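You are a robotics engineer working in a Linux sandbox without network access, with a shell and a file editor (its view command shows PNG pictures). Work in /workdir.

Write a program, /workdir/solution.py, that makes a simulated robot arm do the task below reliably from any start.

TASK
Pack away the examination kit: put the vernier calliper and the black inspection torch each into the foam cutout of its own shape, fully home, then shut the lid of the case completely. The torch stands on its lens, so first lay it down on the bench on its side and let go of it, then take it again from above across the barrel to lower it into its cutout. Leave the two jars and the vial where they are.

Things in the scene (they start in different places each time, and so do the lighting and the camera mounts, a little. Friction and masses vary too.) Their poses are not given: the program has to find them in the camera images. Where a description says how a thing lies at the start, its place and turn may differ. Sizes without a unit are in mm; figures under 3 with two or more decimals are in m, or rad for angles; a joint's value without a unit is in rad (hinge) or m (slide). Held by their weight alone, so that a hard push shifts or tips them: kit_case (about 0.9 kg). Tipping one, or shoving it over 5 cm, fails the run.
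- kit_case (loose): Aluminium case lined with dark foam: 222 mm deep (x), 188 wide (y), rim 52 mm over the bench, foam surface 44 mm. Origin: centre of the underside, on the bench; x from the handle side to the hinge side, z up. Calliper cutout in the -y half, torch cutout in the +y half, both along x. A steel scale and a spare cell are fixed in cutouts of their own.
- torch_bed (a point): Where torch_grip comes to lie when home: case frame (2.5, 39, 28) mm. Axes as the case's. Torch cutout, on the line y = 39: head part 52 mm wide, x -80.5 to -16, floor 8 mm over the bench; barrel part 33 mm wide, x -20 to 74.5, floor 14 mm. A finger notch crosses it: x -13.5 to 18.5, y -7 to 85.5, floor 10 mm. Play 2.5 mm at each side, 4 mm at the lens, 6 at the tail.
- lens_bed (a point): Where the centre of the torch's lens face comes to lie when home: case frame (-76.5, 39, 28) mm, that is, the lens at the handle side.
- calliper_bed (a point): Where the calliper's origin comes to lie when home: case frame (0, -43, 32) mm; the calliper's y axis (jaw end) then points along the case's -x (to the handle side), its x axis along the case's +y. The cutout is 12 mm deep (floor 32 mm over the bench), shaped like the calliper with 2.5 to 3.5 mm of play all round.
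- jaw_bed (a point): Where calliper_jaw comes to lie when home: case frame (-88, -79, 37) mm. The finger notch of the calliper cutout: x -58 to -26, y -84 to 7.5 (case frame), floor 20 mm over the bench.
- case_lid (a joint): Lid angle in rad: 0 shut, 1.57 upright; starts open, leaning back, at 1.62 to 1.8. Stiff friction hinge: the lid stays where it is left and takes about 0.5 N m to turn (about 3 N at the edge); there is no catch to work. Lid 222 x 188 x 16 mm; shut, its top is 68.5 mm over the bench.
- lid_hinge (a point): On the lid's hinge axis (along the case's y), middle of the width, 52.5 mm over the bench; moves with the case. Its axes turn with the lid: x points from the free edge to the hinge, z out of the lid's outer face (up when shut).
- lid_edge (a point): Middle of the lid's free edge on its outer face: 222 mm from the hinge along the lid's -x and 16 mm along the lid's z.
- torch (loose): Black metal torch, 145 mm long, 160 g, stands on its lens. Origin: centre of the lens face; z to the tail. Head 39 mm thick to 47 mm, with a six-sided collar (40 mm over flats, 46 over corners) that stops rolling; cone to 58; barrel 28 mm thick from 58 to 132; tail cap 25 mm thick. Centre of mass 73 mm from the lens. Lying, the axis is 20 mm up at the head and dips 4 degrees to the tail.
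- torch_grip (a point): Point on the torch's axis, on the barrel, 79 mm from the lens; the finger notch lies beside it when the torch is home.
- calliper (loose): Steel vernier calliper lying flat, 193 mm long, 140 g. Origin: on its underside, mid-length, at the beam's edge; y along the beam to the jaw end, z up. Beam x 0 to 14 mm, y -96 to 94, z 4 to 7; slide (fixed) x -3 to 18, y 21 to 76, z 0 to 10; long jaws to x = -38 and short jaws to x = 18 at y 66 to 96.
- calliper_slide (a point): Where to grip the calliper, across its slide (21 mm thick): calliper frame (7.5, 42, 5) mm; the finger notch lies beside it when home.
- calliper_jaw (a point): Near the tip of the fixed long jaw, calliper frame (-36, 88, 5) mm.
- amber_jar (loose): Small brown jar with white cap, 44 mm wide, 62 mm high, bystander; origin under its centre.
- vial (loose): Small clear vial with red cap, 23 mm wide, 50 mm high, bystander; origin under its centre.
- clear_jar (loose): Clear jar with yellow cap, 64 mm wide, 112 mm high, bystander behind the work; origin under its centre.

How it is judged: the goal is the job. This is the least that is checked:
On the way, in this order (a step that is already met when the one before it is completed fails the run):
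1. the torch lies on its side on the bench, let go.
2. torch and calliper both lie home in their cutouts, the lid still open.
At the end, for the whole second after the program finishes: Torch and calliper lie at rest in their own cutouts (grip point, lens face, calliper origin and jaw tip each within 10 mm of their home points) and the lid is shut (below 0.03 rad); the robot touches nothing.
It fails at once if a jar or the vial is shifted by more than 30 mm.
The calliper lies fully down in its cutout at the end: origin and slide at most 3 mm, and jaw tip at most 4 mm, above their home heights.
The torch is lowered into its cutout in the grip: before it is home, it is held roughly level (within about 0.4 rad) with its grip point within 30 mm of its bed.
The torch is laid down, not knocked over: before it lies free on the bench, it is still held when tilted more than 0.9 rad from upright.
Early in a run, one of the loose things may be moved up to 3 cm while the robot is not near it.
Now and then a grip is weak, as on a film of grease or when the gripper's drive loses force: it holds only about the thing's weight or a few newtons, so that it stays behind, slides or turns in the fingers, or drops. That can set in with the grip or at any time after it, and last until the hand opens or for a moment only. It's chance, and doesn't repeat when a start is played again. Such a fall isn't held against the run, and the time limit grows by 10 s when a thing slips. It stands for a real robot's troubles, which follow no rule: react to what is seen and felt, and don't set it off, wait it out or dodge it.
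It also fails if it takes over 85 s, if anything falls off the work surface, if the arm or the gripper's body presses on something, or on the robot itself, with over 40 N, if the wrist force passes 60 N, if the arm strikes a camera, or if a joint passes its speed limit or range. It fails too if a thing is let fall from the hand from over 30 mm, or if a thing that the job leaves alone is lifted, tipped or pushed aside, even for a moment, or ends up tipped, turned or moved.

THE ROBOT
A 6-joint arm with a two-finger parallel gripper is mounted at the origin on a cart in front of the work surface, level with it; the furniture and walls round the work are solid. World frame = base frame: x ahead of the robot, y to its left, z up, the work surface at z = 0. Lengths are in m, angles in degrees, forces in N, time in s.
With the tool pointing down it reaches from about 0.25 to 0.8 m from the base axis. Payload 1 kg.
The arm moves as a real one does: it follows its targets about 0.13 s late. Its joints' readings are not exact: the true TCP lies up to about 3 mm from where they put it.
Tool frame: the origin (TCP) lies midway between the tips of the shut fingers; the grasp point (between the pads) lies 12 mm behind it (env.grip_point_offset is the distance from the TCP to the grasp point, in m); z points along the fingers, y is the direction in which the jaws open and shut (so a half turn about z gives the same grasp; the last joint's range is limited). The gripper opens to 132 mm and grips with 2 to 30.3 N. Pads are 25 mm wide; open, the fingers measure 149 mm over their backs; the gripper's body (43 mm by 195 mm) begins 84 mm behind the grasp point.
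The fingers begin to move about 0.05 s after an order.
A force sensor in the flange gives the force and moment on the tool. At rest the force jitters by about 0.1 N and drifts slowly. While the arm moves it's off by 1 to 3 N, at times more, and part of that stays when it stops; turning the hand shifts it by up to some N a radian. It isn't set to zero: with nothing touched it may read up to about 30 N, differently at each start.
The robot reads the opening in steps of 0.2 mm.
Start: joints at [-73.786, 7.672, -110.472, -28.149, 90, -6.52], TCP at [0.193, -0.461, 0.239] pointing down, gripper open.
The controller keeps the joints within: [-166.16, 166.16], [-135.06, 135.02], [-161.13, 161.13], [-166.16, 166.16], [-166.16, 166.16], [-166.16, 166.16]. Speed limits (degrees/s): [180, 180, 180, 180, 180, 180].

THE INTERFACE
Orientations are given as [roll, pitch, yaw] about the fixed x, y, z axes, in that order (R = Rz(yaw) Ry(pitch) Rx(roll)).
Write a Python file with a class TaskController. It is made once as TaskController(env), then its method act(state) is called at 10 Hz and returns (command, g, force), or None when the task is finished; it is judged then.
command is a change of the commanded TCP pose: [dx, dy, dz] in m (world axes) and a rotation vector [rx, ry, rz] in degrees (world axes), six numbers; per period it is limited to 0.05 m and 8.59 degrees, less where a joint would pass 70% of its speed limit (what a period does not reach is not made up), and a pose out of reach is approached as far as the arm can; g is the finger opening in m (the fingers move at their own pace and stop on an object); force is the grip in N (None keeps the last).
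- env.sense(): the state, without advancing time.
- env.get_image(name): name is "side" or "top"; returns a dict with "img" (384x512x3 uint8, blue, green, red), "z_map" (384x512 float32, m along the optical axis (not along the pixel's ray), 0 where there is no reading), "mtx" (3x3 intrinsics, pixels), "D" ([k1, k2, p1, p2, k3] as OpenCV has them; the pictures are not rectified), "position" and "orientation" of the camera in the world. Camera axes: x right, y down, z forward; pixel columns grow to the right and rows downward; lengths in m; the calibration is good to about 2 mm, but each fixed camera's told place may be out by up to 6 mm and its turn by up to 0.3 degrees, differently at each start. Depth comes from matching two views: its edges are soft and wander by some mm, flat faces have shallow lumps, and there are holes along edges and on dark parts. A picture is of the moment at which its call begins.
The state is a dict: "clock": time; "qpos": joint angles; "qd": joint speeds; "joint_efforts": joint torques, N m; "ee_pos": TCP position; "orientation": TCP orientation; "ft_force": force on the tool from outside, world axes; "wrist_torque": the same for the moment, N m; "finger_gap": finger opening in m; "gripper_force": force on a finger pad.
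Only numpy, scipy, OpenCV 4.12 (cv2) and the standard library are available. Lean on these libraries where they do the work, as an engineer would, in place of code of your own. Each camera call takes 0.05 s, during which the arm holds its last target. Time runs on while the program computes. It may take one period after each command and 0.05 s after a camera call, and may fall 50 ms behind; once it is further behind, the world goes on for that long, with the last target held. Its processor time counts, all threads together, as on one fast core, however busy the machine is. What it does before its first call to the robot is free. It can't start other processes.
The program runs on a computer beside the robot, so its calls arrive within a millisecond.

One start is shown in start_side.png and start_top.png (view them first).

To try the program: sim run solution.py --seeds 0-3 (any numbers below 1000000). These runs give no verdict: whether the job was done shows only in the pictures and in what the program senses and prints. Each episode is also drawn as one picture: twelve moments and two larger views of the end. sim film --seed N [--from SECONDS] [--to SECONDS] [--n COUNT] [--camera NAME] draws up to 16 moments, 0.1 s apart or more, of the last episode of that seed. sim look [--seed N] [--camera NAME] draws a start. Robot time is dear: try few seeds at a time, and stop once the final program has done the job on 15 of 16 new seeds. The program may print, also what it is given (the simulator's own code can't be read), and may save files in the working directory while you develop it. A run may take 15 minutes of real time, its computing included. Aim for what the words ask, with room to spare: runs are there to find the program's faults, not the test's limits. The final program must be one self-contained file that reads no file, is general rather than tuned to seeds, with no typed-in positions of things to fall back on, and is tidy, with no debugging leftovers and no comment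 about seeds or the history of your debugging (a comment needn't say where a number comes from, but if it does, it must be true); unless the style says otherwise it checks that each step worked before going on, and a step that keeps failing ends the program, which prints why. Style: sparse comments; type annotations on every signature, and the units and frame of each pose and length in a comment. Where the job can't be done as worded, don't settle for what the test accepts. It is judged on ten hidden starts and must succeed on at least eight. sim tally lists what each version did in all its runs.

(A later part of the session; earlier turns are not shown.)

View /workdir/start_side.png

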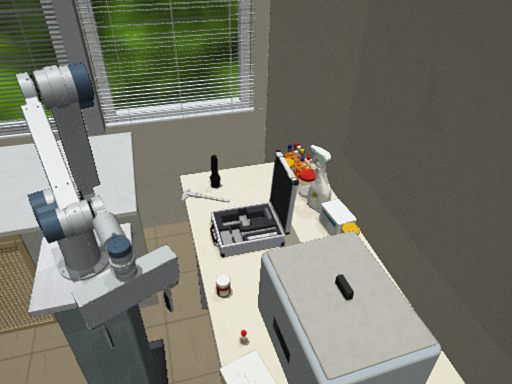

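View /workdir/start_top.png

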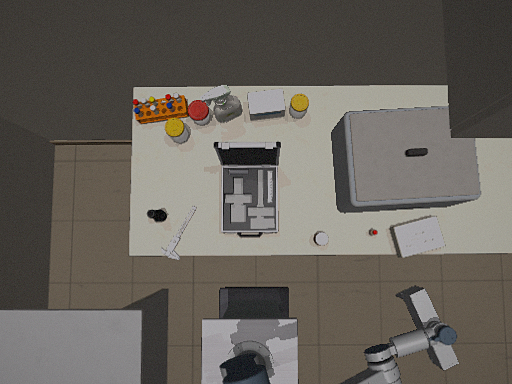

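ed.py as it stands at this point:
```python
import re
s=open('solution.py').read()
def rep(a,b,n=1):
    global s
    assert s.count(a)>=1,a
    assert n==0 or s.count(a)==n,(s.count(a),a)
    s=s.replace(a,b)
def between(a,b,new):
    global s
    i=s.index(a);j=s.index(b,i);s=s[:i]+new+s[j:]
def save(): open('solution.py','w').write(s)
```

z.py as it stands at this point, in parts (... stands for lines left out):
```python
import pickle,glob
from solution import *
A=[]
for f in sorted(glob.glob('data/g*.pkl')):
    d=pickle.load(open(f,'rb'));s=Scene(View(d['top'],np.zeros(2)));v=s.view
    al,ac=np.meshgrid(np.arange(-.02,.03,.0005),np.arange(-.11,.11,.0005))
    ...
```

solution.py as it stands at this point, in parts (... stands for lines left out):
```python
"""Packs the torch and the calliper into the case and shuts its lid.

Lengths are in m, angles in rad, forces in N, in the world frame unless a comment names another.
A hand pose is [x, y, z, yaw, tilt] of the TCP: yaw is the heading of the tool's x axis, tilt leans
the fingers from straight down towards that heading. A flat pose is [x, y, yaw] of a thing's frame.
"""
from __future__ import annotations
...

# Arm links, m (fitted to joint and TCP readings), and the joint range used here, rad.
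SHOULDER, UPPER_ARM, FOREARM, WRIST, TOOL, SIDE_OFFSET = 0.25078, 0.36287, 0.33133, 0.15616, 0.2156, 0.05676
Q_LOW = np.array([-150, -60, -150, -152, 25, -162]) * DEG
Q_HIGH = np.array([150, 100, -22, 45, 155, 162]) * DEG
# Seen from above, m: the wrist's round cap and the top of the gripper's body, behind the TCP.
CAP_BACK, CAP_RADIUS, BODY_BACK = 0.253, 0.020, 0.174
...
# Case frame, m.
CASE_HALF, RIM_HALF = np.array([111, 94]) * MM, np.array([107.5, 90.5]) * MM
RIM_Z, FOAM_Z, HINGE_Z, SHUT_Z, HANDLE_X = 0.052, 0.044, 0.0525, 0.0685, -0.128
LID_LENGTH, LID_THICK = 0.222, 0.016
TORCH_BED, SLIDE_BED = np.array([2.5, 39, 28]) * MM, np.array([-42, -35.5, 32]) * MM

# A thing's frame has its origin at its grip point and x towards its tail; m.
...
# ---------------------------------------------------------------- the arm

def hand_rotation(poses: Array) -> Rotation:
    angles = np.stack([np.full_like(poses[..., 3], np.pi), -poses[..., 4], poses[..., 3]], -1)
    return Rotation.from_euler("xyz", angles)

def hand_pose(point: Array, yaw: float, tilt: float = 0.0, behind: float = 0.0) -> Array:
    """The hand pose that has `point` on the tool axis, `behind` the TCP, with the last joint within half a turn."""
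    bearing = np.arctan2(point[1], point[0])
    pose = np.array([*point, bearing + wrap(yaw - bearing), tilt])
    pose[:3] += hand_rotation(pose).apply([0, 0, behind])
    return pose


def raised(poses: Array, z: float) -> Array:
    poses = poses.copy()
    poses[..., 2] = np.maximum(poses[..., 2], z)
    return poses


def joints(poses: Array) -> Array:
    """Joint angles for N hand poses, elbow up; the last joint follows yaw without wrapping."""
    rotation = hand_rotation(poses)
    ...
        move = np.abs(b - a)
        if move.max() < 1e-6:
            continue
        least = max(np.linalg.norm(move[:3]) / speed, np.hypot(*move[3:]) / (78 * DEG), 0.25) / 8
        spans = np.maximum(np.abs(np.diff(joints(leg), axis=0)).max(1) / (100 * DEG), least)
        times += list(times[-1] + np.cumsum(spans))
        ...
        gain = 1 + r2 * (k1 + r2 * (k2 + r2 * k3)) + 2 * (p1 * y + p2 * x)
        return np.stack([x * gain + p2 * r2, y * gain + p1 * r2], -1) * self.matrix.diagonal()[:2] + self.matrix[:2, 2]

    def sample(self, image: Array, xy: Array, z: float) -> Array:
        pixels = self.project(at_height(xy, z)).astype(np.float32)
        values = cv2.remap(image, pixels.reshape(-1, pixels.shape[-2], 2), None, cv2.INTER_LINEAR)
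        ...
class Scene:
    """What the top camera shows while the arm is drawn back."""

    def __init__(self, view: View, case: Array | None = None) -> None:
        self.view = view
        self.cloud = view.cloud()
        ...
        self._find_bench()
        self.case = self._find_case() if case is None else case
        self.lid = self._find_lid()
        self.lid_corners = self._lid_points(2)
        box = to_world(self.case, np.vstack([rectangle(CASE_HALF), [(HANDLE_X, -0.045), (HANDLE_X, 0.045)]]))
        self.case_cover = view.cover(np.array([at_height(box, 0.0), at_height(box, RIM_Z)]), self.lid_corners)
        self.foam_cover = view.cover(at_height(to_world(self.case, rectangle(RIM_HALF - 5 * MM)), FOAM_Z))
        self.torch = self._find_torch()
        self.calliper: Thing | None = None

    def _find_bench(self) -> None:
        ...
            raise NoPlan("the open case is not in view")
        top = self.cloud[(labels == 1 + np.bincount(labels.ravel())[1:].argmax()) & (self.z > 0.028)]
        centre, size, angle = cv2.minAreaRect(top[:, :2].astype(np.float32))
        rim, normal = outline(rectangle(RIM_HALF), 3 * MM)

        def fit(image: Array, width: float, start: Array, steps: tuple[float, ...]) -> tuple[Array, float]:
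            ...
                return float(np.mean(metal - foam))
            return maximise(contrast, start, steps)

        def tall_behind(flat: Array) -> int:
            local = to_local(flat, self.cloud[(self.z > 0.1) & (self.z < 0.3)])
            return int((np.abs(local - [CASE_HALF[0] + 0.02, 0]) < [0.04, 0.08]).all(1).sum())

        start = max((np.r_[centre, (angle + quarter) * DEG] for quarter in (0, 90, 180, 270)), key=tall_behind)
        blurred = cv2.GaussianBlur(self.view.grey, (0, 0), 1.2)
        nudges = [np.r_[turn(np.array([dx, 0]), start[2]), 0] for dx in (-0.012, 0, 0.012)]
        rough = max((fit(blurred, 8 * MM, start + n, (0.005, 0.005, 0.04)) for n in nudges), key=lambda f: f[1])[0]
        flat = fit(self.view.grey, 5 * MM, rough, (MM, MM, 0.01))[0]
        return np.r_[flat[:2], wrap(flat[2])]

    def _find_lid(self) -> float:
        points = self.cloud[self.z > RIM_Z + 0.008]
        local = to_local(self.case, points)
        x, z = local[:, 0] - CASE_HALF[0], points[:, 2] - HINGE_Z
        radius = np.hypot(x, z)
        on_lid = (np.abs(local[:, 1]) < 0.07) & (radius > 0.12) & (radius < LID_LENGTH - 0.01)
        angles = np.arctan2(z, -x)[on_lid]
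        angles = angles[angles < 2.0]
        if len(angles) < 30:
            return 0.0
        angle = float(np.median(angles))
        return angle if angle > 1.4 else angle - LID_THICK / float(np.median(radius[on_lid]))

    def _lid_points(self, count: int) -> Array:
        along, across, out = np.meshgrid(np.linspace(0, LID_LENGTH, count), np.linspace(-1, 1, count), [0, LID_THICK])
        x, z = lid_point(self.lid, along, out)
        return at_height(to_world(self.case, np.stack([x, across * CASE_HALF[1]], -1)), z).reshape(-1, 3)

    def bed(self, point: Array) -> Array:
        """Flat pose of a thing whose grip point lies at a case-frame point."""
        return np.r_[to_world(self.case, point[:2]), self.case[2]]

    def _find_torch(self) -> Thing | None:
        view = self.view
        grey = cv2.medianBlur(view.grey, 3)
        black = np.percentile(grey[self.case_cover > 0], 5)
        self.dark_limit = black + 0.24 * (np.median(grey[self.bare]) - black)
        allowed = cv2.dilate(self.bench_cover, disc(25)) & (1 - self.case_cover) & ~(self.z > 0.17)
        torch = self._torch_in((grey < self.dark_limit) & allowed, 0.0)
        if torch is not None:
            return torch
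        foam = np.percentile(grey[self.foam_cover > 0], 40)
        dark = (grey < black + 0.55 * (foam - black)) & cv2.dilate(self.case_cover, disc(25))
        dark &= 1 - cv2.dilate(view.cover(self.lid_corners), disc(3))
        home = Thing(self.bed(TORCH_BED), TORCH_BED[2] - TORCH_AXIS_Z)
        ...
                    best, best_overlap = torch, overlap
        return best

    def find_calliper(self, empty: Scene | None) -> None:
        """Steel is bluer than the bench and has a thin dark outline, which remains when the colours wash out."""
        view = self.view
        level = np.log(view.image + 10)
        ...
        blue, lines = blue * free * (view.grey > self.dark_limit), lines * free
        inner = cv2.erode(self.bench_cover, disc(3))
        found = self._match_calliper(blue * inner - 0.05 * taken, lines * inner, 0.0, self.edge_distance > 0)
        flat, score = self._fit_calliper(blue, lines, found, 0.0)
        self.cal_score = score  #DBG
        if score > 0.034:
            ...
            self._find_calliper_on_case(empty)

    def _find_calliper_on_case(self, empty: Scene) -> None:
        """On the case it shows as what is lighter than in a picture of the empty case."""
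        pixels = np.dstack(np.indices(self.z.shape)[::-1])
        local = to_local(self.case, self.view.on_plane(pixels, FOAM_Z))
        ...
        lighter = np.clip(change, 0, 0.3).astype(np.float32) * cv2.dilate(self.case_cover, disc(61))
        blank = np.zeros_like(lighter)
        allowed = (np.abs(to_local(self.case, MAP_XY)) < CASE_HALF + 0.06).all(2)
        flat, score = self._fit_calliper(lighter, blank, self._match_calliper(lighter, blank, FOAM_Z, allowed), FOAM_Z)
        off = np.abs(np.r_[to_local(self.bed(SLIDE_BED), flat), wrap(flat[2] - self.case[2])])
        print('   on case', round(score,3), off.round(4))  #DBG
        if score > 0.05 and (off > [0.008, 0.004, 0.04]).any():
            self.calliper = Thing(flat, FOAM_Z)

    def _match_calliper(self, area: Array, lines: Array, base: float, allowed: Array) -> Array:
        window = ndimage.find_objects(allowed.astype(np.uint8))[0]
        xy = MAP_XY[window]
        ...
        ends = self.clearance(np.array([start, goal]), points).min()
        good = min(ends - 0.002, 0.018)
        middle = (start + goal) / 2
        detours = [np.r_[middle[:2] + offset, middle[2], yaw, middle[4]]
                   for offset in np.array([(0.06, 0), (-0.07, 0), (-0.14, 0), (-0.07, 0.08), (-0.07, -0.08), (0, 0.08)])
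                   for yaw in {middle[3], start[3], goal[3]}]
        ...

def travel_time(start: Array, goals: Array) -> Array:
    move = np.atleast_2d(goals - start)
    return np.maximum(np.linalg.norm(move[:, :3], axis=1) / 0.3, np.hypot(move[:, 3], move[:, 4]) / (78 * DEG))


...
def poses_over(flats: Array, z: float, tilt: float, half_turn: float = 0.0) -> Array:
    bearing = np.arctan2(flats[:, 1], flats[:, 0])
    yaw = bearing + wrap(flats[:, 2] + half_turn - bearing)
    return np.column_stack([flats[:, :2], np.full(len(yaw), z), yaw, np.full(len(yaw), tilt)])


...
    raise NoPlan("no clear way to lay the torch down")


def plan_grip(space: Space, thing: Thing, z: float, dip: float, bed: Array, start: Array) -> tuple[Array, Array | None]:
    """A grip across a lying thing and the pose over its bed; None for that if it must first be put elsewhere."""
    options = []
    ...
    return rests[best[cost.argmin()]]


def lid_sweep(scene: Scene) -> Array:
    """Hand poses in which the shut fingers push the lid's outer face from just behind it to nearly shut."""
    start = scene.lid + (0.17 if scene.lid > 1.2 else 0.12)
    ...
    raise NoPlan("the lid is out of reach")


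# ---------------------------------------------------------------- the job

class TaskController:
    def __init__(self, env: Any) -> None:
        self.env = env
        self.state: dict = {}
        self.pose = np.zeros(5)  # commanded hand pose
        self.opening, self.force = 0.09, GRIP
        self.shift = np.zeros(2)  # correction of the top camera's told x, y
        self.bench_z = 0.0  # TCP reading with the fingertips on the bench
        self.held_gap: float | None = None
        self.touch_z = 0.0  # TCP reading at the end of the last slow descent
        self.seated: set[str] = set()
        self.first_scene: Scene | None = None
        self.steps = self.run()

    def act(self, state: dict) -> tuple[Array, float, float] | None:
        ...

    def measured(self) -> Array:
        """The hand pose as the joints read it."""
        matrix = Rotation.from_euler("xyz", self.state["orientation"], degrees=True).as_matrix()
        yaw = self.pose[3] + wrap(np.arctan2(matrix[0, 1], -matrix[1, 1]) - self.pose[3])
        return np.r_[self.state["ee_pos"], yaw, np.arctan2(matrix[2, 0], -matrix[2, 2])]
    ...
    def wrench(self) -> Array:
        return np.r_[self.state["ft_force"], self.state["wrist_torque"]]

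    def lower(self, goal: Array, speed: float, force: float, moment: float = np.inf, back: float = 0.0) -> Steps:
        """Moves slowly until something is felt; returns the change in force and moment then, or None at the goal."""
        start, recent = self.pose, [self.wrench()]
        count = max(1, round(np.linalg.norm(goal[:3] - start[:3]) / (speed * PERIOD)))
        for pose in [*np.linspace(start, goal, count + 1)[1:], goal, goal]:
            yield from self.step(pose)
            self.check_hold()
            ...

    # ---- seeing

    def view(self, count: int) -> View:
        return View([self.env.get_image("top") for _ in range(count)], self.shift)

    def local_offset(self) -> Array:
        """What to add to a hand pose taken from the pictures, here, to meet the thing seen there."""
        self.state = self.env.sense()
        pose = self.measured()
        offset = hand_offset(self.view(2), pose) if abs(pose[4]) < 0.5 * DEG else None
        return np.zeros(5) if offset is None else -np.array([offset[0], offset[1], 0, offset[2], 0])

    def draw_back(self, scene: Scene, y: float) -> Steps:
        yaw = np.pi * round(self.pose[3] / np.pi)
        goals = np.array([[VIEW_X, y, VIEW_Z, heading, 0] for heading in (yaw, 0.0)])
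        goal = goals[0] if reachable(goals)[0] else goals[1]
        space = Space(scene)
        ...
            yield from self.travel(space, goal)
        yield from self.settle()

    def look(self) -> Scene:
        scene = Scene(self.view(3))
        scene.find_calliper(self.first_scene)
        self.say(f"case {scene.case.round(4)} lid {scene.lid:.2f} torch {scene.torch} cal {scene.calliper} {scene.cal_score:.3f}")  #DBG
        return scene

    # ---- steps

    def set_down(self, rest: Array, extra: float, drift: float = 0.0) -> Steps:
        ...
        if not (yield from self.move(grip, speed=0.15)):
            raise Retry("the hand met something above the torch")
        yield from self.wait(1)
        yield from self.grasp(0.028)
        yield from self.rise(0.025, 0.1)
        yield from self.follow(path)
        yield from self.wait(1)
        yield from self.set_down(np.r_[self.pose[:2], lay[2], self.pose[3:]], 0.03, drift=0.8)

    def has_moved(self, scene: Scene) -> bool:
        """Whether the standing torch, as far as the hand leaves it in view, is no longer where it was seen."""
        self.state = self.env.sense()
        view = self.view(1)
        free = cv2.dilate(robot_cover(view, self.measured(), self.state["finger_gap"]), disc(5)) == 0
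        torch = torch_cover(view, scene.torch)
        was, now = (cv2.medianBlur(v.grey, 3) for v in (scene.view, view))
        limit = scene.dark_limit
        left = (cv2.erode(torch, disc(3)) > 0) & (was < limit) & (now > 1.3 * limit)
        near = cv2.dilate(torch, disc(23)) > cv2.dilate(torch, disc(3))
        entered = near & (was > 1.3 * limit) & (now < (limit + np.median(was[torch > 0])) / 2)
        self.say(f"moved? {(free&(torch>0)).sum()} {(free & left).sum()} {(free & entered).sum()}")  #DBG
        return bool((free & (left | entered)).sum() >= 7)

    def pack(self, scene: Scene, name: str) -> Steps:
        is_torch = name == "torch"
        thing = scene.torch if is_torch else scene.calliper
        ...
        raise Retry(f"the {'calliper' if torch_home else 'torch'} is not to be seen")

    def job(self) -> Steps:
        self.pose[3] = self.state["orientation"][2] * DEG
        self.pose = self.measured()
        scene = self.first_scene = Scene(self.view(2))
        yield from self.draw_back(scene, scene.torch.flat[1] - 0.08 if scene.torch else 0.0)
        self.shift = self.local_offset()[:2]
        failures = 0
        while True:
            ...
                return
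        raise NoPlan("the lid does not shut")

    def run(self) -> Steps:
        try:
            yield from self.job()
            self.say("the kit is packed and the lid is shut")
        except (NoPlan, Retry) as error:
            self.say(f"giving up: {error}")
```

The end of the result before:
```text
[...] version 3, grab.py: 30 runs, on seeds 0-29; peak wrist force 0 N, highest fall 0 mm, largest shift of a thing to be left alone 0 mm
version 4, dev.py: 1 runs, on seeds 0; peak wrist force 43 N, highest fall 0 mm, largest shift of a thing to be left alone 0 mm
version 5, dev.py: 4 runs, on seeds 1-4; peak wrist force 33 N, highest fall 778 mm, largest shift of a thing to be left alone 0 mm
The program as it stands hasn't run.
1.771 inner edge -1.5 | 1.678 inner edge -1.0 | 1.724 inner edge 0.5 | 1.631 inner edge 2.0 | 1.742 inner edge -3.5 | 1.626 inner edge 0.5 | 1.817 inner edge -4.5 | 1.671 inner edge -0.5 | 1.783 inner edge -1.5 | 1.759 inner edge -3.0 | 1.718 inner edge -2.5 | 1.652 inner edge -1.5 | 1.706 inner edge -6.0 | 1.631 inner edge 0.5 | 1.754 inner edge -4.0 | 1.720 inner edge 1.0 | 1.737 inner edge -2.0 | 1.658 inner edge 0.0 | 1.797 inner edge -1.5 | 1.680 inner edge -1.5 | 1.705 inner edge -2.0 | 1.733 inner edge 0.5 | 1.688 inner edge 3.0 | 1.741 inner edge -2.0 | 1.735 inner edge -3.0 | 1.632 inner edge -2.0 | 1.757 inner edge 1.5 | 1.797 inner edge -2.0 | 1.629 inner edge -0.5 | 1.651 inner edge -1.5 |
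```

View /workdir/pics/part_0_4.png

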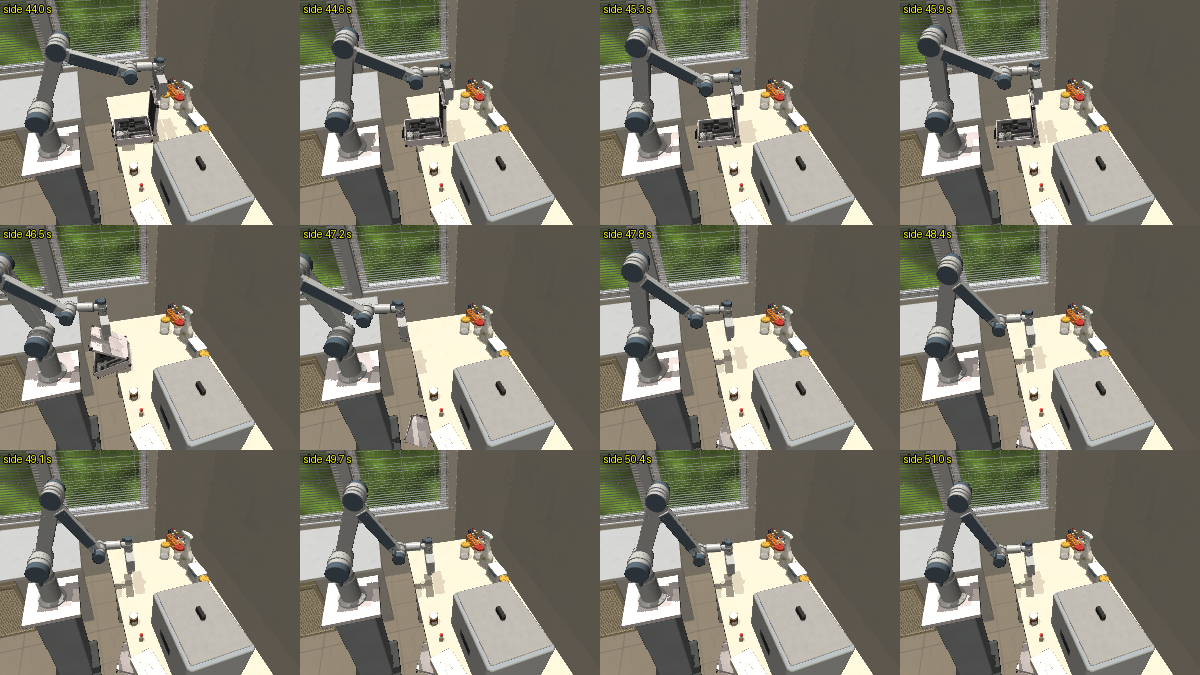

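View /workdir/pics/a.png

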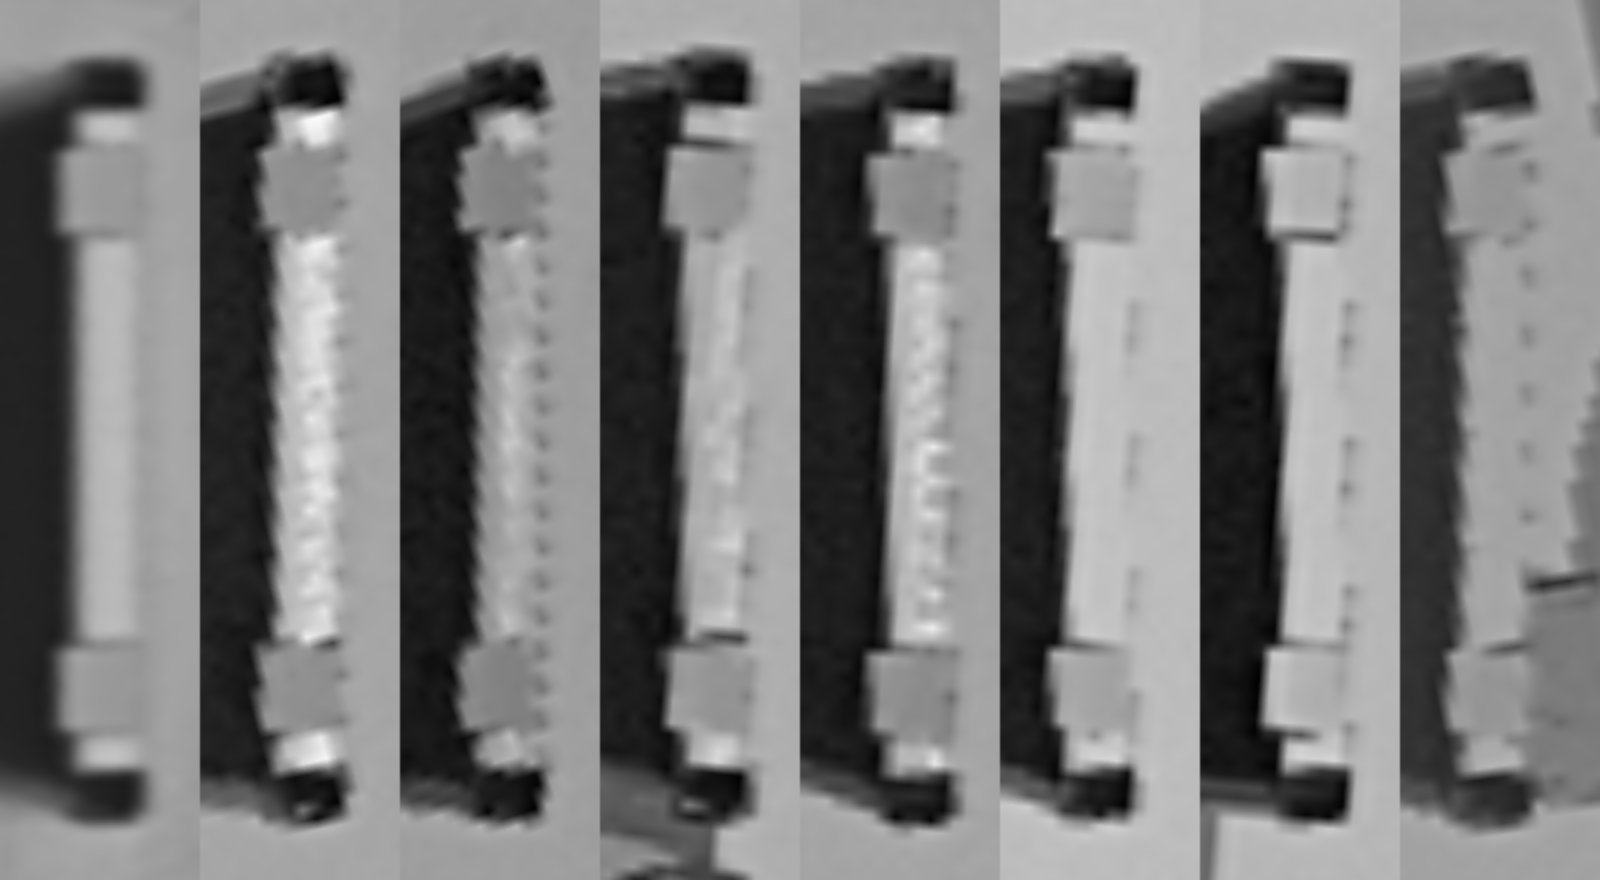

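```bash
cd /workdir; cat > e2.py <<'E'
from ed import *
import ed
rep('''A hand pose is [x, y, z, yaw, tilt] of the TCP: yaw is the heading of the tool's x axis, tilt leans
the fingers from straight down towards that heading. A flat pose is [x, y, yaw] of a thing's frame.''',
'''A hand pose is [x, y, z, yaw, tilt, roll] of the TCP: yaw is the heading of the tool's x axis, tilt
leans the fingers from straight down towards that heading and roll leans them to the left of it.
A flat pose is [x, y, yaw] of a thing's frame.''')
rep("np.full_like(poses[..., 3], np.pi), -poses","np.pi + poses[..., 5], -poses")
rep("bearing + wrap(yaw - bearing), tilt])","bearing + wrap(yaw - bearing), tilt, 0.0])")
rep("def raised(",'''def up(height: float) -> Array:
    return np.array([0, 0, height, 0, 0, 0])


def aside(offset: Array, heading: float) -> Array:
    """The change of a hand pose for an x, y offset in a frame with that heading."""
    return np.r_[turn(offset, heading), np.zeros(4)]


def raised(''')
ed.s=re.sub(r"\[0, 0, ([^\[\]]+?), 0, 0\]",r"up(\1)",ed.s)
rep("np.array(up(height, 0))","np.array([0, 0, height, 0, 0, 0])")
rep("np.hypot(*move[3:])","np.linalg.norm(move[3:])")
rep("np.hypot(move[:, 3], move[:, 4])","np.linalg.norm(move[:, 3:], axis=1)")
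rep("middle[2], yaw, middle[4]]","middle[2], yaw, middle[4:]]")
rep("yaw, np.full(len(yaw), tilt)])","yaw, np.full(len(yaw), tilt), np.zeros(len(yaw))])")
rep("[-150, -60, -150, -152, 25, -162]","[-150, -60, -150, -152, 25, -162]")
rep("[150, 100, -22, 45,","[150, 100, -16, 45,")
rep("self.pose = np.zeros(5)","self.pose = np.zeros(6)")
between('''        matrix = Rotation.from_euler("xyz", self.state''',"    def step(",'''        roll, pitch, yaw = np.radians(self.state["orientation"])
        return np.r_[self.state["ee_pos"], self.pose[3] + wrap(yaw - self.pose[3]), -pitch, wrap(roll - np.pi)]

''')
rep("return np.zeros(5) if offset is None else -np.array([offset[0], offset[1], 0, offset[2], 0])","return np.zeros(6) if offset is None else -np.array([offset[0], offset[1], 0, offset[2], 0, 0])")
rep("if abs(pose[4]) < 0.5 * DEG else None","if np.abs(pose[4:]).max() < 0.5 * DEG else None")
rep("heading, 0] for heading in (yaw, 0.0)])","heading, 0, 0] for heading in (yaw, 0.0)])")

# ---- scene: case tracking and lid
between("    def __init__(self, view: View, case:","        self.lid_corners =",'''    def __init__(self, view: View, last_case: Array | None = None) -> None:
        """With `last_case` the lid may be partly or fully shut, and the case is sought near that flat pose."""
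        self.view = view
        self.cloud = view.cloud()
        self.z = self.cloud[..., 2]
        self._find_bench()
        self.case = self._find_case() if last_case is None else last_case
        self.lid = self._find_lid()
        if last_case is not None and self.lid > 0.75:
            self.case = self._fit_rim(last_case, np.arange(-0.048, 0.013, 0.012), front_only=True)
            self.lid = self._find_lid()
''')
between("        rim, normal = outline(rectangle(RIM_HALF)","    def _lid_points(",'''
        def tall_behind(flat: Array) -> int:
            local = to_local(flat, self.cloud[(self.z > 0.1) & (self.z < 0.3)])
            return int((np.abs(local - [CASE_HALF[0] + 0.02, 0]) < [0.04, 0.08]).all(1).sum())

        start = max((np.r_[centre, (angle + quarter) * DEG] for quarter in (0, 90, 180, 270)), key=tall_behind)
        return self._fit_rim(start, np.array([-0.012, 0, 0.012]))

    def _fit_rim(self, start: Array, nudges: Array, front_only: bool = False) -> Array:
        """Fits the bright rim round the dark foam, from several starts along the case's x."""
        rim, normal = outline(rectangle(RIM_HALF), 3 * MM)
        if front_only:
            rim, normal = rim[rim[:, 0] < -0.04], normal[rim[:, 0] < -0.04]

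        def fit(image: Array, width: float, guess: Array, steps: tuple[float, ...]) -> tuple[Array, float]:
            def contrast(flat: Array) -> float:
                metal, foam = self.view.sample(image, to_world(flat, np.array([rim, rim - width * normal])), RIM_Z)
                return float(np.mean(metal - foam))
            return maximise(contrast, guess, steps)

        blurred = cv2.GaussianBlur(self.view.grey, (0, 0), 1.2)
        fits = [fit(blurred, 8 * MM, start + np.r_[turn(np.array([dx, 0]), start[2]), 0], (0.005, 0.005, 0.04))
                for dx in nudges]
        flat = fit(self.view.grey, 5 * MM, max(fits, key=lambda f: f[1])[0], (MM, MM, 0.01))[0]
        return np.r_[flat[:2], wrap(flat[2])]

    def _find_lid(self) -> float:
        points = self.cloud[self.z > RIM_Z + 0.006]
        local = to_local(self.case, points)
        x, z = local[:, 0] - CASE_HALF[0], points[:, 2] - HINGE_Z
        radius, angles = np.hypot(x, z), np.arctan2(z, -x)
        on_lid = (np.abs(local[:, 1]) < 0.07) & (radius > 0.12) & (radius < LID_LENGTH - 0.01) & (angles < 2.0)
        if on_lid.sum() < 30:
            raise NoPlan("the lid is not where the case should be")
        angle = float(np.median(angles[on_lid]))
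        if angle < 1.5:  # the outer face is in view
            return angle - LID_THICK / float(np.median(radius[on_lid]))
        # The step from the black lining to the bright free edge is sharper than the depth.
        angles, across = np.meshgrid(angle + np.arange(-0.06, 0.06, 0.002), np.linspace(-0.04, 0.04, 30))
        x, z = lid_point(angles, LID_LENGTH, 0.0)
        profile = self.view.sample(self.view.grey, to_world(self.case, np.dstack([x, across])), z).mean(0)
        return float(angles[0, 3 + np.argmax(profile[6:] - profile[:-6])])

''')
rep("def sample(self, image: Array, xy: Array, z: float)","def sample(self, image: Array, xy: Array, z: Array | float)")
rep("        self.torch = self._find_torch()\n","        self.torch = self._find_torch() if last_case is None else None\n")

# ---- calliper search
rep("def find_calliper(self, empty: Scene | None) -> None:\n        \"\"\"Steel","def find_calliper(self, empty: Scene, seated: bool) -> None:\n        \"\"\"`empty` shows the empty case; `seated` says that the calliper was felt to go home.\"\"\"\n"+
'''        bench, bench_score = (None, 0.0) if seated else self._calliper_on_bench()
        if bench_score > 0.042:
            self.calliper = Thing(bench)
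            return
        flat, score = self._calliper_on_case(empty)
        bed = self.bed(SLIDE_BED)
        in_bed = (np.abs(np.r_[to_local(bed, flat), wrap(flat[2] - bed[2])]) < [0.008, 0.004, 0.04]).all()
        print('   on case', round(score,3), (to_local(bed, flat)*1e3).round(1), round(wrap(flat[2] - bed[2])/DEG,2), 'bench', bench_score)  #DBG
        if seated and (in_bed or score < 0.06):
            self.calliper = Thing(bed, SLIDE_BED[2], home=True)
        elif in_bed or score > 0.06:
            self.calliper = Thing(flat, FOAM_Z)
        elif bench_score > 0.03:
            self.calliper = Thing(bench)

    def _calliper_on_bench(self) -> tuple[Array, float]:
        """Steel''')
between("        flat, score = self._fit_calliper(blue, lines, found, 0.0)","        \"\"\"On the case it",'''        return self._fit_calliper(blue, lines, found, 0.0)

    def _calliper_on_case(self, empty: Scene) -> tuple[Array, float]:
''')
between("        flat, score = self._fit_calliper(lighter,","    def _match_calliper",'''        return self._fit_calliper(lighter, blank, self._match_calliper(lighter, blank, FOAM_Z, allowed), FOAM_Z)

''')
rep("def plan_grip(space: Space, thing: Thing, z: float, dip: float, bed: Array, start: Array) -> tuple[Array, Array | None]:","def plan_grip(space: Space, thing: Thing, z: float, dip: float, bed: Array, start: Array) -> tuple[Array, Array | None]:")

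between("def lid_sweep(","# ---------------------------------------------------------------- the job",'''def plan_pinch(space: Space) -> tuple[Array, Array]:
    """A pose above the upright lid, and poses in which the fingers hold its free edge and turn with it."""
    scene = space.scene
    angles = np.arange(scene.lid, 48 * DEG, -2 * DEG)
    x, z = lid_point(angles, LID_LENGTH - PINCH_DEPTH, LID_THICK / 2)
    xy = to_world(scene.case, np.column_stack([x, np.zeros_like(x)]))
    options = []
    for side in (1, -1):
        yaw = np.full_like(x, scene.case[2] - side * np.pi / 2)
        arc = np.column_stack([xy, z, yaw, np.zeros_like(x), side * (np.pi / 2 - angles)])
        usable = np.cumprod(reachable(arc) & reachable(backed_off(arc, 0.01))).astype(bool)
        usable &= np.cumprod((angles > 1.3) | reachable(backed_off(arc, PINCH_DEPTH + 0.02))).astype(bool)
        above = backed_off(arc[:1], PINCH_DEPTH + 0.022)[0]
        for part in (1, 0.5, 0):  # a straighter hand reaches further
            above[5] = part * arc[0, 5]
            if reachable(above[None])[0] and usable.any() and angles[usable][-1] < PUSH_BELOW - 0.05:
                options.append((abs(wrap(yaw[0] - np.arctan2(xy[0, 1], xy[0, 0]))), above, arc[usable]))
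                break
    if not options:
        raise NoPlan("the lid is out of reach")
    return min(options, key=lambda option: option[0])[1:]


def plan_push(scene: Scene) -> Array:
    """One hand pose per period in which the shut fingers press the sloping lid down until it is nearly shut."""
    start = scene.lid + 0.1
    angles = np.linspace(start, 0.06, max(4, round(22 * start)))
    x, z = lid_point(angles, LID_LENGTH - 0.03, LID_THICK)
    xy = to_world(scene.case, np.column_stack([x + PAD_HALF, np.zeros_like(x)]))
    return np.column_stack([xy, z, np.tile([scene.case[2], 0, 0], (len(z), 1))])


''')
rep("def joints(",'''def backed_off(poses: Array, distance: float) -> Array:
    """N hand poses moved back along their fingers."""
    return poses - np.pad(hand_rotation(poses).apply([0, 0, distance]), ((0, 0), (0, 3)))


def joints(''')
rep("LID_LENGTH, LID_THICK = 0.222, 0.016\n","LID_LENGTH, LID_THICK, PINCH_DEPTH = 0.222, 0.016, 0.035\nPUSH_BELOW = 1.2  # a push on a steeper lid slides the case instead of turning the lid\n")

between("    def view(self, count","    def local_offset",'''    def view(self, count: int) -> View:
        return View([self.env.get_image("top") for _ in range(count)], self.shift)

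''')
between("    def look(self)","    # ---- steps",'''    def look(self, empty: Scene) -> Scene:
        scene = Scene(self.view(3))
        scene.find_calliper(empty, self.calliper_seated)
        self.say(f"case {scene.case.round(4)} lid {scene.lid:.2f} torch {scene.torch and (scene.torch.flat.round(4), scene.torch.standing, scene.torch.home, (to_local(scene.bed(TORCH_BED),scene.torch.flat)*1e3).round(1))} cal {scene.calliper and (scene.calliper.flat.round(4), scene.calliper.base)}")  #DBG
        return scene

    def lens_darkness(self, scene: Scene) -> Array | None:
        """Side camera: how dark the bottom of the standing torch's place is, NaN where the arm or lid hides it."""
        view = View([self.env.get_image("side")], np.zeros(2))
        hidden = cv2.dilate(robot_cover(view, self.pose, 0.03) | view.cover(scene.lid_corners), disc(7))
        foot = cv2.dilate(view.cover(torch_solid(scene.torch)[0]), disc(7))
        return np.where(hidden[foot > 0] > 0, np.nan, view.grey[foot > 0])

''')
rep("def lens_darkness(self, scene: Scene) -> Array | None:","def torch_foot(self, scene: Scene) -> Array:")
rep("Side camera: how dark the bottom of the standing torch's place is, NaN where the arm or lid hides it.","The side camera's grey levels round the foot of the standing torch, NaN where the arm or lid may hide it.")
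between("        yield from self.grasp(0.028)\n","    def has_moved",'''        yield from self.grasp(0.028)
        before = self.torch_foot(scene)
        yield from self.rise(0.025, 0.1)
        yield from self.wait(1)
        after = self.torch_foot(scene)
        black = (before < 0.5 * np.nanmax(before, initial=1)) & ~np.isnan(after)
        left_behind = black.sum() > 60 and (after > 1.5 * before + 15)[black].sum() < 0.12 * black.sum()
        self.say(f"foot {black.sum()} {(after > 1.5 * before + 15)[black].sum()}")  #DBG
        if left_behind or not self.firm():
            yield from self.lower(grip - up(0.002), 0.04, 3.0)
            yield from self.release(0.05)
            yield from self.rise(0.05)
            raise Retry("the grip on the torch does not hold")
        yield from self.follow(path)
        yield from self.wait(1)
        yield from self.set_down(np.r_[self.pose[:2], lay[2], self.pose[3:]], 0.03, drift=0.8)
        self.torch_laid = True

''')
between("    def pack(self","    def run(self",'''    def pick(self, space: Space, thing: Thing, grip: Array, is_torch: bool) -> Steps:
        """Takes a lying thing and lifts it a little; returns how high the fingertips were at the grip."""
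        self.opening = 0.06 if is_torch else 0.046
        hover = grip + up(0.05 if is_torch or thing.base > 0 else 0.028)
        if abs(grip[4]) < 1.5 * TORCH_DIP:
            hover[4] = 0.0
        if not (yield from self.travel(Space(space.scene), hover)):
            raise Retry("the hand met something on its way")
        yield from self.settle()
        grip = grip + self.local_offset()
        if thing.base > 0:
            yield from self.move(grip + up(0.025), speed=0.08)
            yield from self.lower(grip - up(0.011), 0.015, 2.5, back=1.5 * MM)
        elif is_torch:
            yield from self.move(grip, speed=0.08)
        else:
            # The calliper is so thin that the fingertips have to feel for the bench.
            if not (yield from self.move(grip + up(0.0035), speed=0.06)):
                raise Retry("the fingers came down on something")
            yield from self.wait(1)
            yield from self.lower(grip - up(0.0055), 0.005, 2.0, back=MM)
        yield from self.wait(1)
        yield from self.grasp(0.028 if is_torch else 0.021)
        taken = self.measured()
        yield from self.rise(0.03, 0.12)
        if not self.firm():
            yield from self.set_down(taken, 0.025)
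            raise Retry("the grip does not hold")
        return taken[2]

    def pack(self, scene: Scene, is_torch: bool) -> Steps:
        """Puts a lying thing into its cutout, or on a free part of the bench if it can't go there from this grip."""
        thing = scene.torch if is_torch else scene.calliper
        bed = scene.bed(TORCH_BED if is_torch else SLIDE_BED)
        space = Space(scene, thing)
        tip = 0.009 if is_torch else 0.001  # height of the fingertips over what the thing lies on
        grip, place = plan_grip(space, thing, thing.base + tip, TORCH_DIP * is_torch, bed, self.pose)
        solid = torch_solid(thing)[:, ::2] if is_torch else calliper_solid(thing)
        load = in_hand(grip, solid)
        self.say(f"grip {grip.round(3)} {place}")  #DBG
        self.calliper_seated &= is_torch
        grip_z = yield from self.pick(space, thing, grip, is_torch)

        if place is not None and (self.torch_laid or not is_torch):
            place[2] = grip_z + (TORCH_BED[2] - TORCH_AXIS_Z if is_torch else SLIDE_BED[2])
            above = raised(place, RIM_Z + (0.038 if is_torch else 0.022))
            above += aside(np.array([0 if is_torch else -0.012, 0]), bed[2])  # the beam's end clears the lid
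            if (yield from self.travel(space, above, load)):
                seated = yield from self.insert(place, bed[2], is_torch)
                if seated or not self.firm():
                    yield from self.release(0.014)
                    self.calliper_seated |= seated and not is_torch
                    yield from self.rise(RIM_Z + 0.025 - self.pose[2], 0.1)
                    return
            yield from self.rise(max(above[2] - self.pose[2], 0.02), 0.12)
        side = 1 if np.cos(grip[3] - thing.flat[2]) > 0 else -1
        rest = plan_rest(space, np.r_[self.pose[:4], grip[4:]], side, to_local(thing.flat, solid.reshape(-1, 3)), bed)
        rest[2] = grip[2] - thing.base
        self.say("putting it on the bench to take it afresh")
        yield from self.travel(space, rest + up(0.035), load)
        yield from self.set_down(np.r_[self.pose[:2], rest[2], self.pose[3:]], 0.025)
        self.torch_laid |= is_torch

    def insert(self, place: Array, heading: float, is_torch: bool) -> Steps:
        """Lowers the held thing into its cutout, feeling round for it if it lands on the foam; True once it is home."""
        yield from self.settle()
        place = place + self.local_offset()
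        offsets = np.array([(0, 0), (2.5, 0), (0, 2.2), (0, -2.2), (-2.5, 0), (5.5, 0), (3, 2.5), (3, -2.5)]) * MM  # case frame
        start_z = place[2] + (0.041 if is_torch else 0.016)
        for attempt, offset in enumerate(offsets):
            aim = place + aside(offset, heading)
            yield from self.move(raised(aim, start_z), speed=0.1)
            yield from self.wait(1 if attempt else 2)
            felt = (yield from self.lower(aim + up(0.002), 0.03, 4.0, wait=0)) if is_torch else None
            if felt is None:
                felt = yield from self.lower(aim - up(0.006), 0.012, 3.5 if is_torch else 2.5, np.inf if is_torch else 0.15)
            short = self.touch_z - place[2]
            self.say(f"insert {attempt} short {short*1e3:.1f}")  #DBG
            if short < (0.007 if is_torch else 0.004):
                return felt is not None
            if not self.firm() or short > start_z - place[2] - 0.002 and attempt == 0:
                return False
            if attempt == 0 and turn(felt[3:5], -heading)[1] < 0:
                offsets[:, 0] *= -1  # it touched on the hinge side, so try towards the handle first
            yield from self.step(raised(self.pose, self.touch_z + 0.004))
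        return False

    def swing_lid(self, scene: Scene) -> Steps:
        """Turns the upright lid part of the way in a pinch, which also keeps the light case from sliding."""
        space = Space(scene)
        above, arc = plan_pinch(space)
        self.opening = 0.05
        if not (yield from self.travel(space, above)) or not (yield from self.move(arc[0], speed=0.12)):
            raise Retry("the hand met something on its way to the lid")
        yield from self.wait(2)
        free_weight = self.state["ft_force"][2]
        self.force = GRIP
        yield from self.fingers(0.0)
        gap, lift = self.state["finger_gap"], 0.0
        self.say(f"pinch {gap*1e3:.1f} to {(90-abs(arc[-1,5])/DEG):.0f}")  #DBG
        for pose in [*arc[1:], arc[-1], arc[-1]]:
            if not 0.5 * LID_THICK < self.state["finger_gap"] < min(gap, LID_THICK) + 0.004:
                self.say("the pinch on the lid does not hold")
                break
            # The case should be pressed lightly on the bench, neither squashed nor lifted.
            load = self.state["ft_force"][2] - free_weight
            lift += np.clip(0.06 * MM * (load - np.clip(load, 0, 6)), -0.5 * MM, MM)
            yield from self.step(pose + up(lift))
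        yield from self.release(0.025)
        yield from self.move(backed_off(self.pose[None], PINCH_DEPTH + 0.02)[0], speed=0.15)

    def press_lid(self, scene: Scene) -> Steps:
        """Returns whether the lid was felt to come to rest at its shut height."""
        sweep = plan_push(scene)
        self.opening = 0.0
        if not (yield from self.travel(Space(scene), sweep[0] + up(0.02))):
            raise Retry("the hand met something on its way to the lid")
        yield from self.move(sweep[0])
        if not (yield from self.follow(sweep)):
            raise Retry("the lid is blocked")
        yield from self.wait(2)
        felt = yield from self.lower(self.pose - up(0.02), 0.012, 6.0)
        yield from self.rise(0.04)
        return felt is not None and abs(self.touch_z - SHUT_Z) < 0.0045

    def recover(self, error: Retry) -> Steps:
        self.say(str(error))
        self.failures += 1
        if self.failures > 5:
            raise NoPlan("too many failed tries")
        yield from self.rise(0.045)

    def next_step(self, scene: Scene) -> Steps:
        """Does the first thing that is still to be done and that there is room for."""
        torch, calliper = scene.torch, scene.calliper
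        steps = []
        if torch is not None and not torch.home:
            steps.append(self.lay_torch(scene) if torch.standing else self.pack(scene, True))
        if calliper is not None and not calliper.home:
            steps.append(self.pack(scene, False))
        if not steps:
            raise Retry(f"the {'torch' if torch is None else 'calliper'} is not to be seen")
        for step in steps:
            try:
                return (yield from step)
            except NoPlan as error:
                if self.held_gap is not None or step is steps[-1]:
                    raise
                self.say(str(error))

    def fill_case(self) -> Steps:
        """Returns the scene in which both things are seen home."""
        scene = empty = Scene(self.view(2))
        yield from self.draw_back(scene, scene.torch.flat[1] - 0.08 if scene.torch else 0.0)
        self.shift = self.local_offset()[:2]
        for _ in range(12):
            scene = self.look(empty)
            if all(thing is not None and thing.home for thing in (scene.torch, scene.calliper)):
                return scene
            yield from self.wait(1)
            yield from self.trim()
            try:
                yield from self.next_step(scene)
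            except Retry as error:
                yield from self.recover(error)
            yield from self.draw_back(scene, self.pose[1])
        raise NoPlan("the things do not go into their cutouts")

    def shut_case(self, scene: Scene) -> Steps:
        for _ in range(5):
            pressed = False
            try:
                if scene.lid > PUSH_BELOW:
                    yield from self.swing_lid(scene)
                    scene.lid = np.pi / 2 - abs(self.pose[5])
                else:
                    pressed = yield from self.press_lid(scene)
                    scene.lid = 0.0
            except Retry as error:
                yield from self.recover(error)
            yield from self.draw_back(scene, self.pose[1])
            case = scene.case
            scene = Scene(self.view(2), case)
            self.say(f"lid {scene.lid:.3f} {pressed} moved {(to_local(case, scene.case)*1e3).round(1)}")  #DBG
            if pressed and scene.lid < 0.05:
                return
            if np.linalg.norm(scene.case[:2] - case[:2]) > 0.03:
                raise NoPlan("the case slides when its lid is turned")
        raise NoPlan("the lid does not shut")

''')
rep("""            yield from self.job()
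""","""            self.pose[3] = self.state["orientation"][2] * DEG
            self.pose = self.measured()
            scene = yield from self.fill_case()
            yield from self.shut_case(scene)
""")
rep("        self.seated: set[str] = set()\n        self.first_scene: Scene | None = None\n","        self.torch_laid = self.calliper_seated = False\n        self.failures = 0\n")
rep("        self.bench_z = 0.0  # TCP reading with the fingertips on the bench\n","")
rep("back: float = 0.0) -> Steps:","back: float = 0.0,\n              wait: int = 2) -> Steps:")
rep("[*np.linspace(start, goal, count + 1)[1:], goal, goal]","[*np.linspace(start, goal, count + 1)[1:], *[goal] * wait]")
save()
E
python3 e2.py; grep -n "0, 0, 0\]\|, 0, 0\]" solution.py
cat > t2.py <<'E'
import pickle,glob
from solution import *
for i,f in enumerate(sorted(glob.glob('data/g*.pkl'))):
    d=pickle.load(open(f,'rb'));s=Scene(View(d['top'],np.zeros(2)));s.torch=None;sp=Space(s)
    a,arc=plan_pinch(sp);r=sp.route(np.array([VIEW_X,-.05,VIEW_Z,0,0,0]),a,.05);q=joints(arc)/DEG
    hp=hand_points(.05);cl=sp.clearance(np.array([a,arc[0]]),hp[hp[:,2]<-.08])
    l0=s.lid;s.lid=np.pi/2-abs(arc[-1,5]);e=backed_off(arc[-1:],PINCH_DEPTH+.02)[0]
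    r2=Space(s).route(e,np.array([VIEW_X,e[1],VIEW_Z,0,0,0]),.045);p=plan_push(s);r3=Space(s).route(r2[-1],p[0]+up(.02),0.)
    print(i,'%.3f'%l0,a.round(2),'end %.0f'%(s.lid/DEG),cl.round(3),len(r),len(r2),len(r3),abs(np.diff(q,axis=0)).max().round(1),q[0].round(),q[-1].round())
E
python3 t2.py
```

```text
143:    return np.array([0, 0, height, 0, 0, 0])
840:    return np.column_stack([xy, z, np.tile([scene.case[2], 0, 0], (len(z), 1))])
986:        return np.zeros(6) if offset is None else -np.array([offset[0], offset[1], 0, offset[2], 0, 0])
990:        goals = np.array([[VIEW_X, y, VIEW_Z, heading, 0, 0] for heading in (yaw, 0.0)])
0 1.765 [ 0.67 -0.01  0.29 -1.32  0.   -0.19] end 49 [0.04 0.04] 20 15 15 5.2 [ -5.  37. -64.  -1.  86.  72.] [ -21.   23. -139. -106.  112.   62.]
1 1.674 [ 0.69  0.    0.29 -1.26  0.   -0.1 ] end 50 [0.04 0.04] 19 14 16 4.8 [ -4.  37. -65.  -7.  88.  68.] [ -19.   25. -131. -100.  113.   60.]
2 1.724 [ 0.69 -0.02  0.29  1.45  0.    0.15] end 49 [0.04 0.04] 17 15 16 5.6 [ -6.  40. -60.  -1.  90. -89.] [  -6.   27. -135. -113.   89.  -89.]
3 1.639 [ 0.7  -0.03  0.3   1.49  0.    0.07] end 50 [0.04 0.04] 20 16 16 5.3 [ -7.  38. -64.  -8.  90. -92.] [  -9.   28. -130. -108.   93.  -93.]
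4 1.726 [ 0.68 -0.02  0.29  1.45  0.    0.15] end 49 [0.04 0.04] 20 15 15 5.7 [ -7.  39. -62.  -2.  90. -90.] [  -7.   27. -136. -114.   90.  -90.]
5 1.628 [ 0.65 -0.11  0.3  -1.67  0.   -0.06] end 49 [0.04 0.04] 22 17 15 5.6 [-14.  33. -74. -13.  90.  82.] [ -20.   26. -136. -112.  100.   79.]
6 1.795 [ 0.7   0.06  0.29 -1.35  0.   -0.22] end 49 [0.04 0.04] 22 15 16 5.5 [  1.  44. -51.   7.  87.  78.] [ -10.   26. -136. -110.  105.   72.]
7 1.669 [ 0.65 -0.12  0.29  1.27  0.    0.1 ] end 50 [0.04 0.04] 19 14 15 5.7 [-16.  33. -72.  -9.  90. -88.] [ -14.   25. -137. -113.   88.  -88.]
8 1.775 [ 0.67 -0.14  0.29  1.32  0.    0.2 ] end 50 [0.04 0.04] 20 15 15 5.9 [-16.  39. -60.   2.  90. -92.] [ -18.   24. -139. -114.   93.  -93.]
9 1.747 [ 0.66 -0.13  0.29 -1.54  0.   -0.18] end 48 [0.04 0.04] 21 17 15 5.4 [-15.  37. -65.  -2.  87.  73.] [ -31.   24. -139. -110.  111.   64.]
10 1.708 [ 0.68 -0.16  0.29 -1.62  0.   -0.14] end 50 [0.04 0.04] 21 16 15 5.2 [-18.  40. -60.  -3.  88.  75.] [ -29.   25. -132. -105.  107.   69.]
11 1.646 [ 0.64 -0.15  0.3   1.16  0.    0.08] end 48 [0.04 0.04] 18 14 15 5.6 [-18.  33. -73. -12.  90. -84.] [ -13.   27. -136. -115.   83.  -82.]
12 1.678 [ 0.7  -0.12  0.29 -1.58  0.   -0.11] end 48 [0.04 0.04] 21 16 16 5.2 [-14.  42. -57.  -3.  89.  77.] [ -24.   29. -130. -108.  105.   72.]
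13 1.633 [ 0.67 -0.14  0.3  -1.75  0.   -0.06] end 50 [0.04 0.04] 22 17 16 5.5 [-16.  35. -69. -11.  90.  84.] [ -21.   27. -133. -110.   97.   82.]
14 1.734 [ 0.71  0.08  0.29 -0.94  0.   -0.16] end 49 [0.04 0.04] 21 12 17 4.4 [  3.  43. -55.  -0.  85.  57.] [ -19.   26. -123.  -85.  122.   42.]
15 1.724 [ 0.66  0.12  0.29 -1.32  0.   -0.15] end 49 [0.04 0.04] 16 15 15 5.8 [  6.  36. -66.  -4.  89.  81.] [  -2.   25. -139. -114.  101.   77.]
16 1.727 [ 0.7  -0.08  0.29  1.18  0.    0.16] end 49 [0.04 0.04] 16 14 16 5.1 [-11.  42. -57.   0.  92. -79.] [  -3.   28. -130. -108.   77.  -75.]
17 1.660 [ 0.71 -0.03  0.29 -1.54  0.   -0.09] end 49 [0.04 0.04] 21 16 16 5.3 [ -7.  41. -59.  -5.  89.  81.] [ -13.   29. -129. -108.  100.   79.]
18 1.787 [ 0.7  -0.06  0.29 -1.62  0.   -0.22] end 48 [0.04 0.04] 22 17 16 5.6 [ -9.  45. -50.   7.  89.  84.] [ -15.   27. -136. -114.   98.   80.]
19 1.674 [0.68 0.03 0.29 1.31 0.   0.1 ] end 50 [0.04 0.04] 19 14 16 5.1 [ -2.  37. -65.  -7.  91. -78.] [   7.   27. -130. -105.   76.  -73.]
20 1.695 [ 0.7   0.03  0.29 -1.25  0.   -0.12] end 49 [0.04 0.04] 20 14 16 4.9 [ -1.  40. -60.  -4.  88.  70.] [ -16.   26. -131. -102.  112.   62.]
21 1.735 [ 0.69 -0.13  0.29  1.12  0.    0.16] end 49 [0.04 0.04] 16 13 16 5.1 [-15.  43. -55.   2.  92. -80.] [  -7.   28. -130. -107.   78.  -76.]
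22 1.700 [ 0.66 -0.13  0.29 -1.49  0.   -0.13] end 49 [0.04 0.04] 20 16 15 5.1 [-15.  36. -67.  -6.  87.  70.] [ -31.   24. -135. -104.  112.   62.]
23 1.733 [ 0.7  -0.03  0.29 -1.48  0.   -0.16] end 49 [0.04 0.04] 21 16 16 5.3 [ -7.  43. -55.   1.  88.  78.] [ -16.   27. -133. -108.  104.   73.]
24 1.721 [ 0.69 -0.12  0.29  1.34  0.    0.15] end 49 [0.04 0.04] 20 15 16 5.5 [-14.  42. -56.   0.  90. -91.] [ -15.   28. -133. -113.   91.  -92.]
25 1.624 [ 0.65 -0.09  0.3  -1.38  0.   -0.05] end 49 [0.04 0.04] 19 15 15 4.8 [-13.  31. -76. -15.  89.  66.] [ -29.   24. -134. -102.  115.   58.]
26 1.763 [ 0.68  0.09  0.29 -1.22  0.   -0.19] end 49 [0.04 0.04] 21 14 15 5.3 [  3.  41. -58.   2.  87.  74.] [ -11.   25. -136. -107.  110.   66.]
27 1.787 [ 0.68  0.08  0.29 -1.23  0.   -0.22] end 48 [0.04 0.04] 21 15 15 5.4 [  3.  40. -58.   3.  86.  74.] [ -13.   24. -138. -110.  111.   65.]
28 1.625 [ 0.68 -0.04  0.3  -1.54  0.   -0.05] end 49 [0.04 0.04] 21 16 16 5.4 [ -8.  35. -69. -12.  89.  80.] [ -15.   27. -133. -110.  101.   77.]
29 1.643 [0.65 0.05 0.3  1.47 0.   0.07] end 48 [0.04 0.04] 20 16 15 5.8 [ -1.  31. -76. -13.  90. -85.] [   3.   27. -138. -117.   84.  -83.]
```

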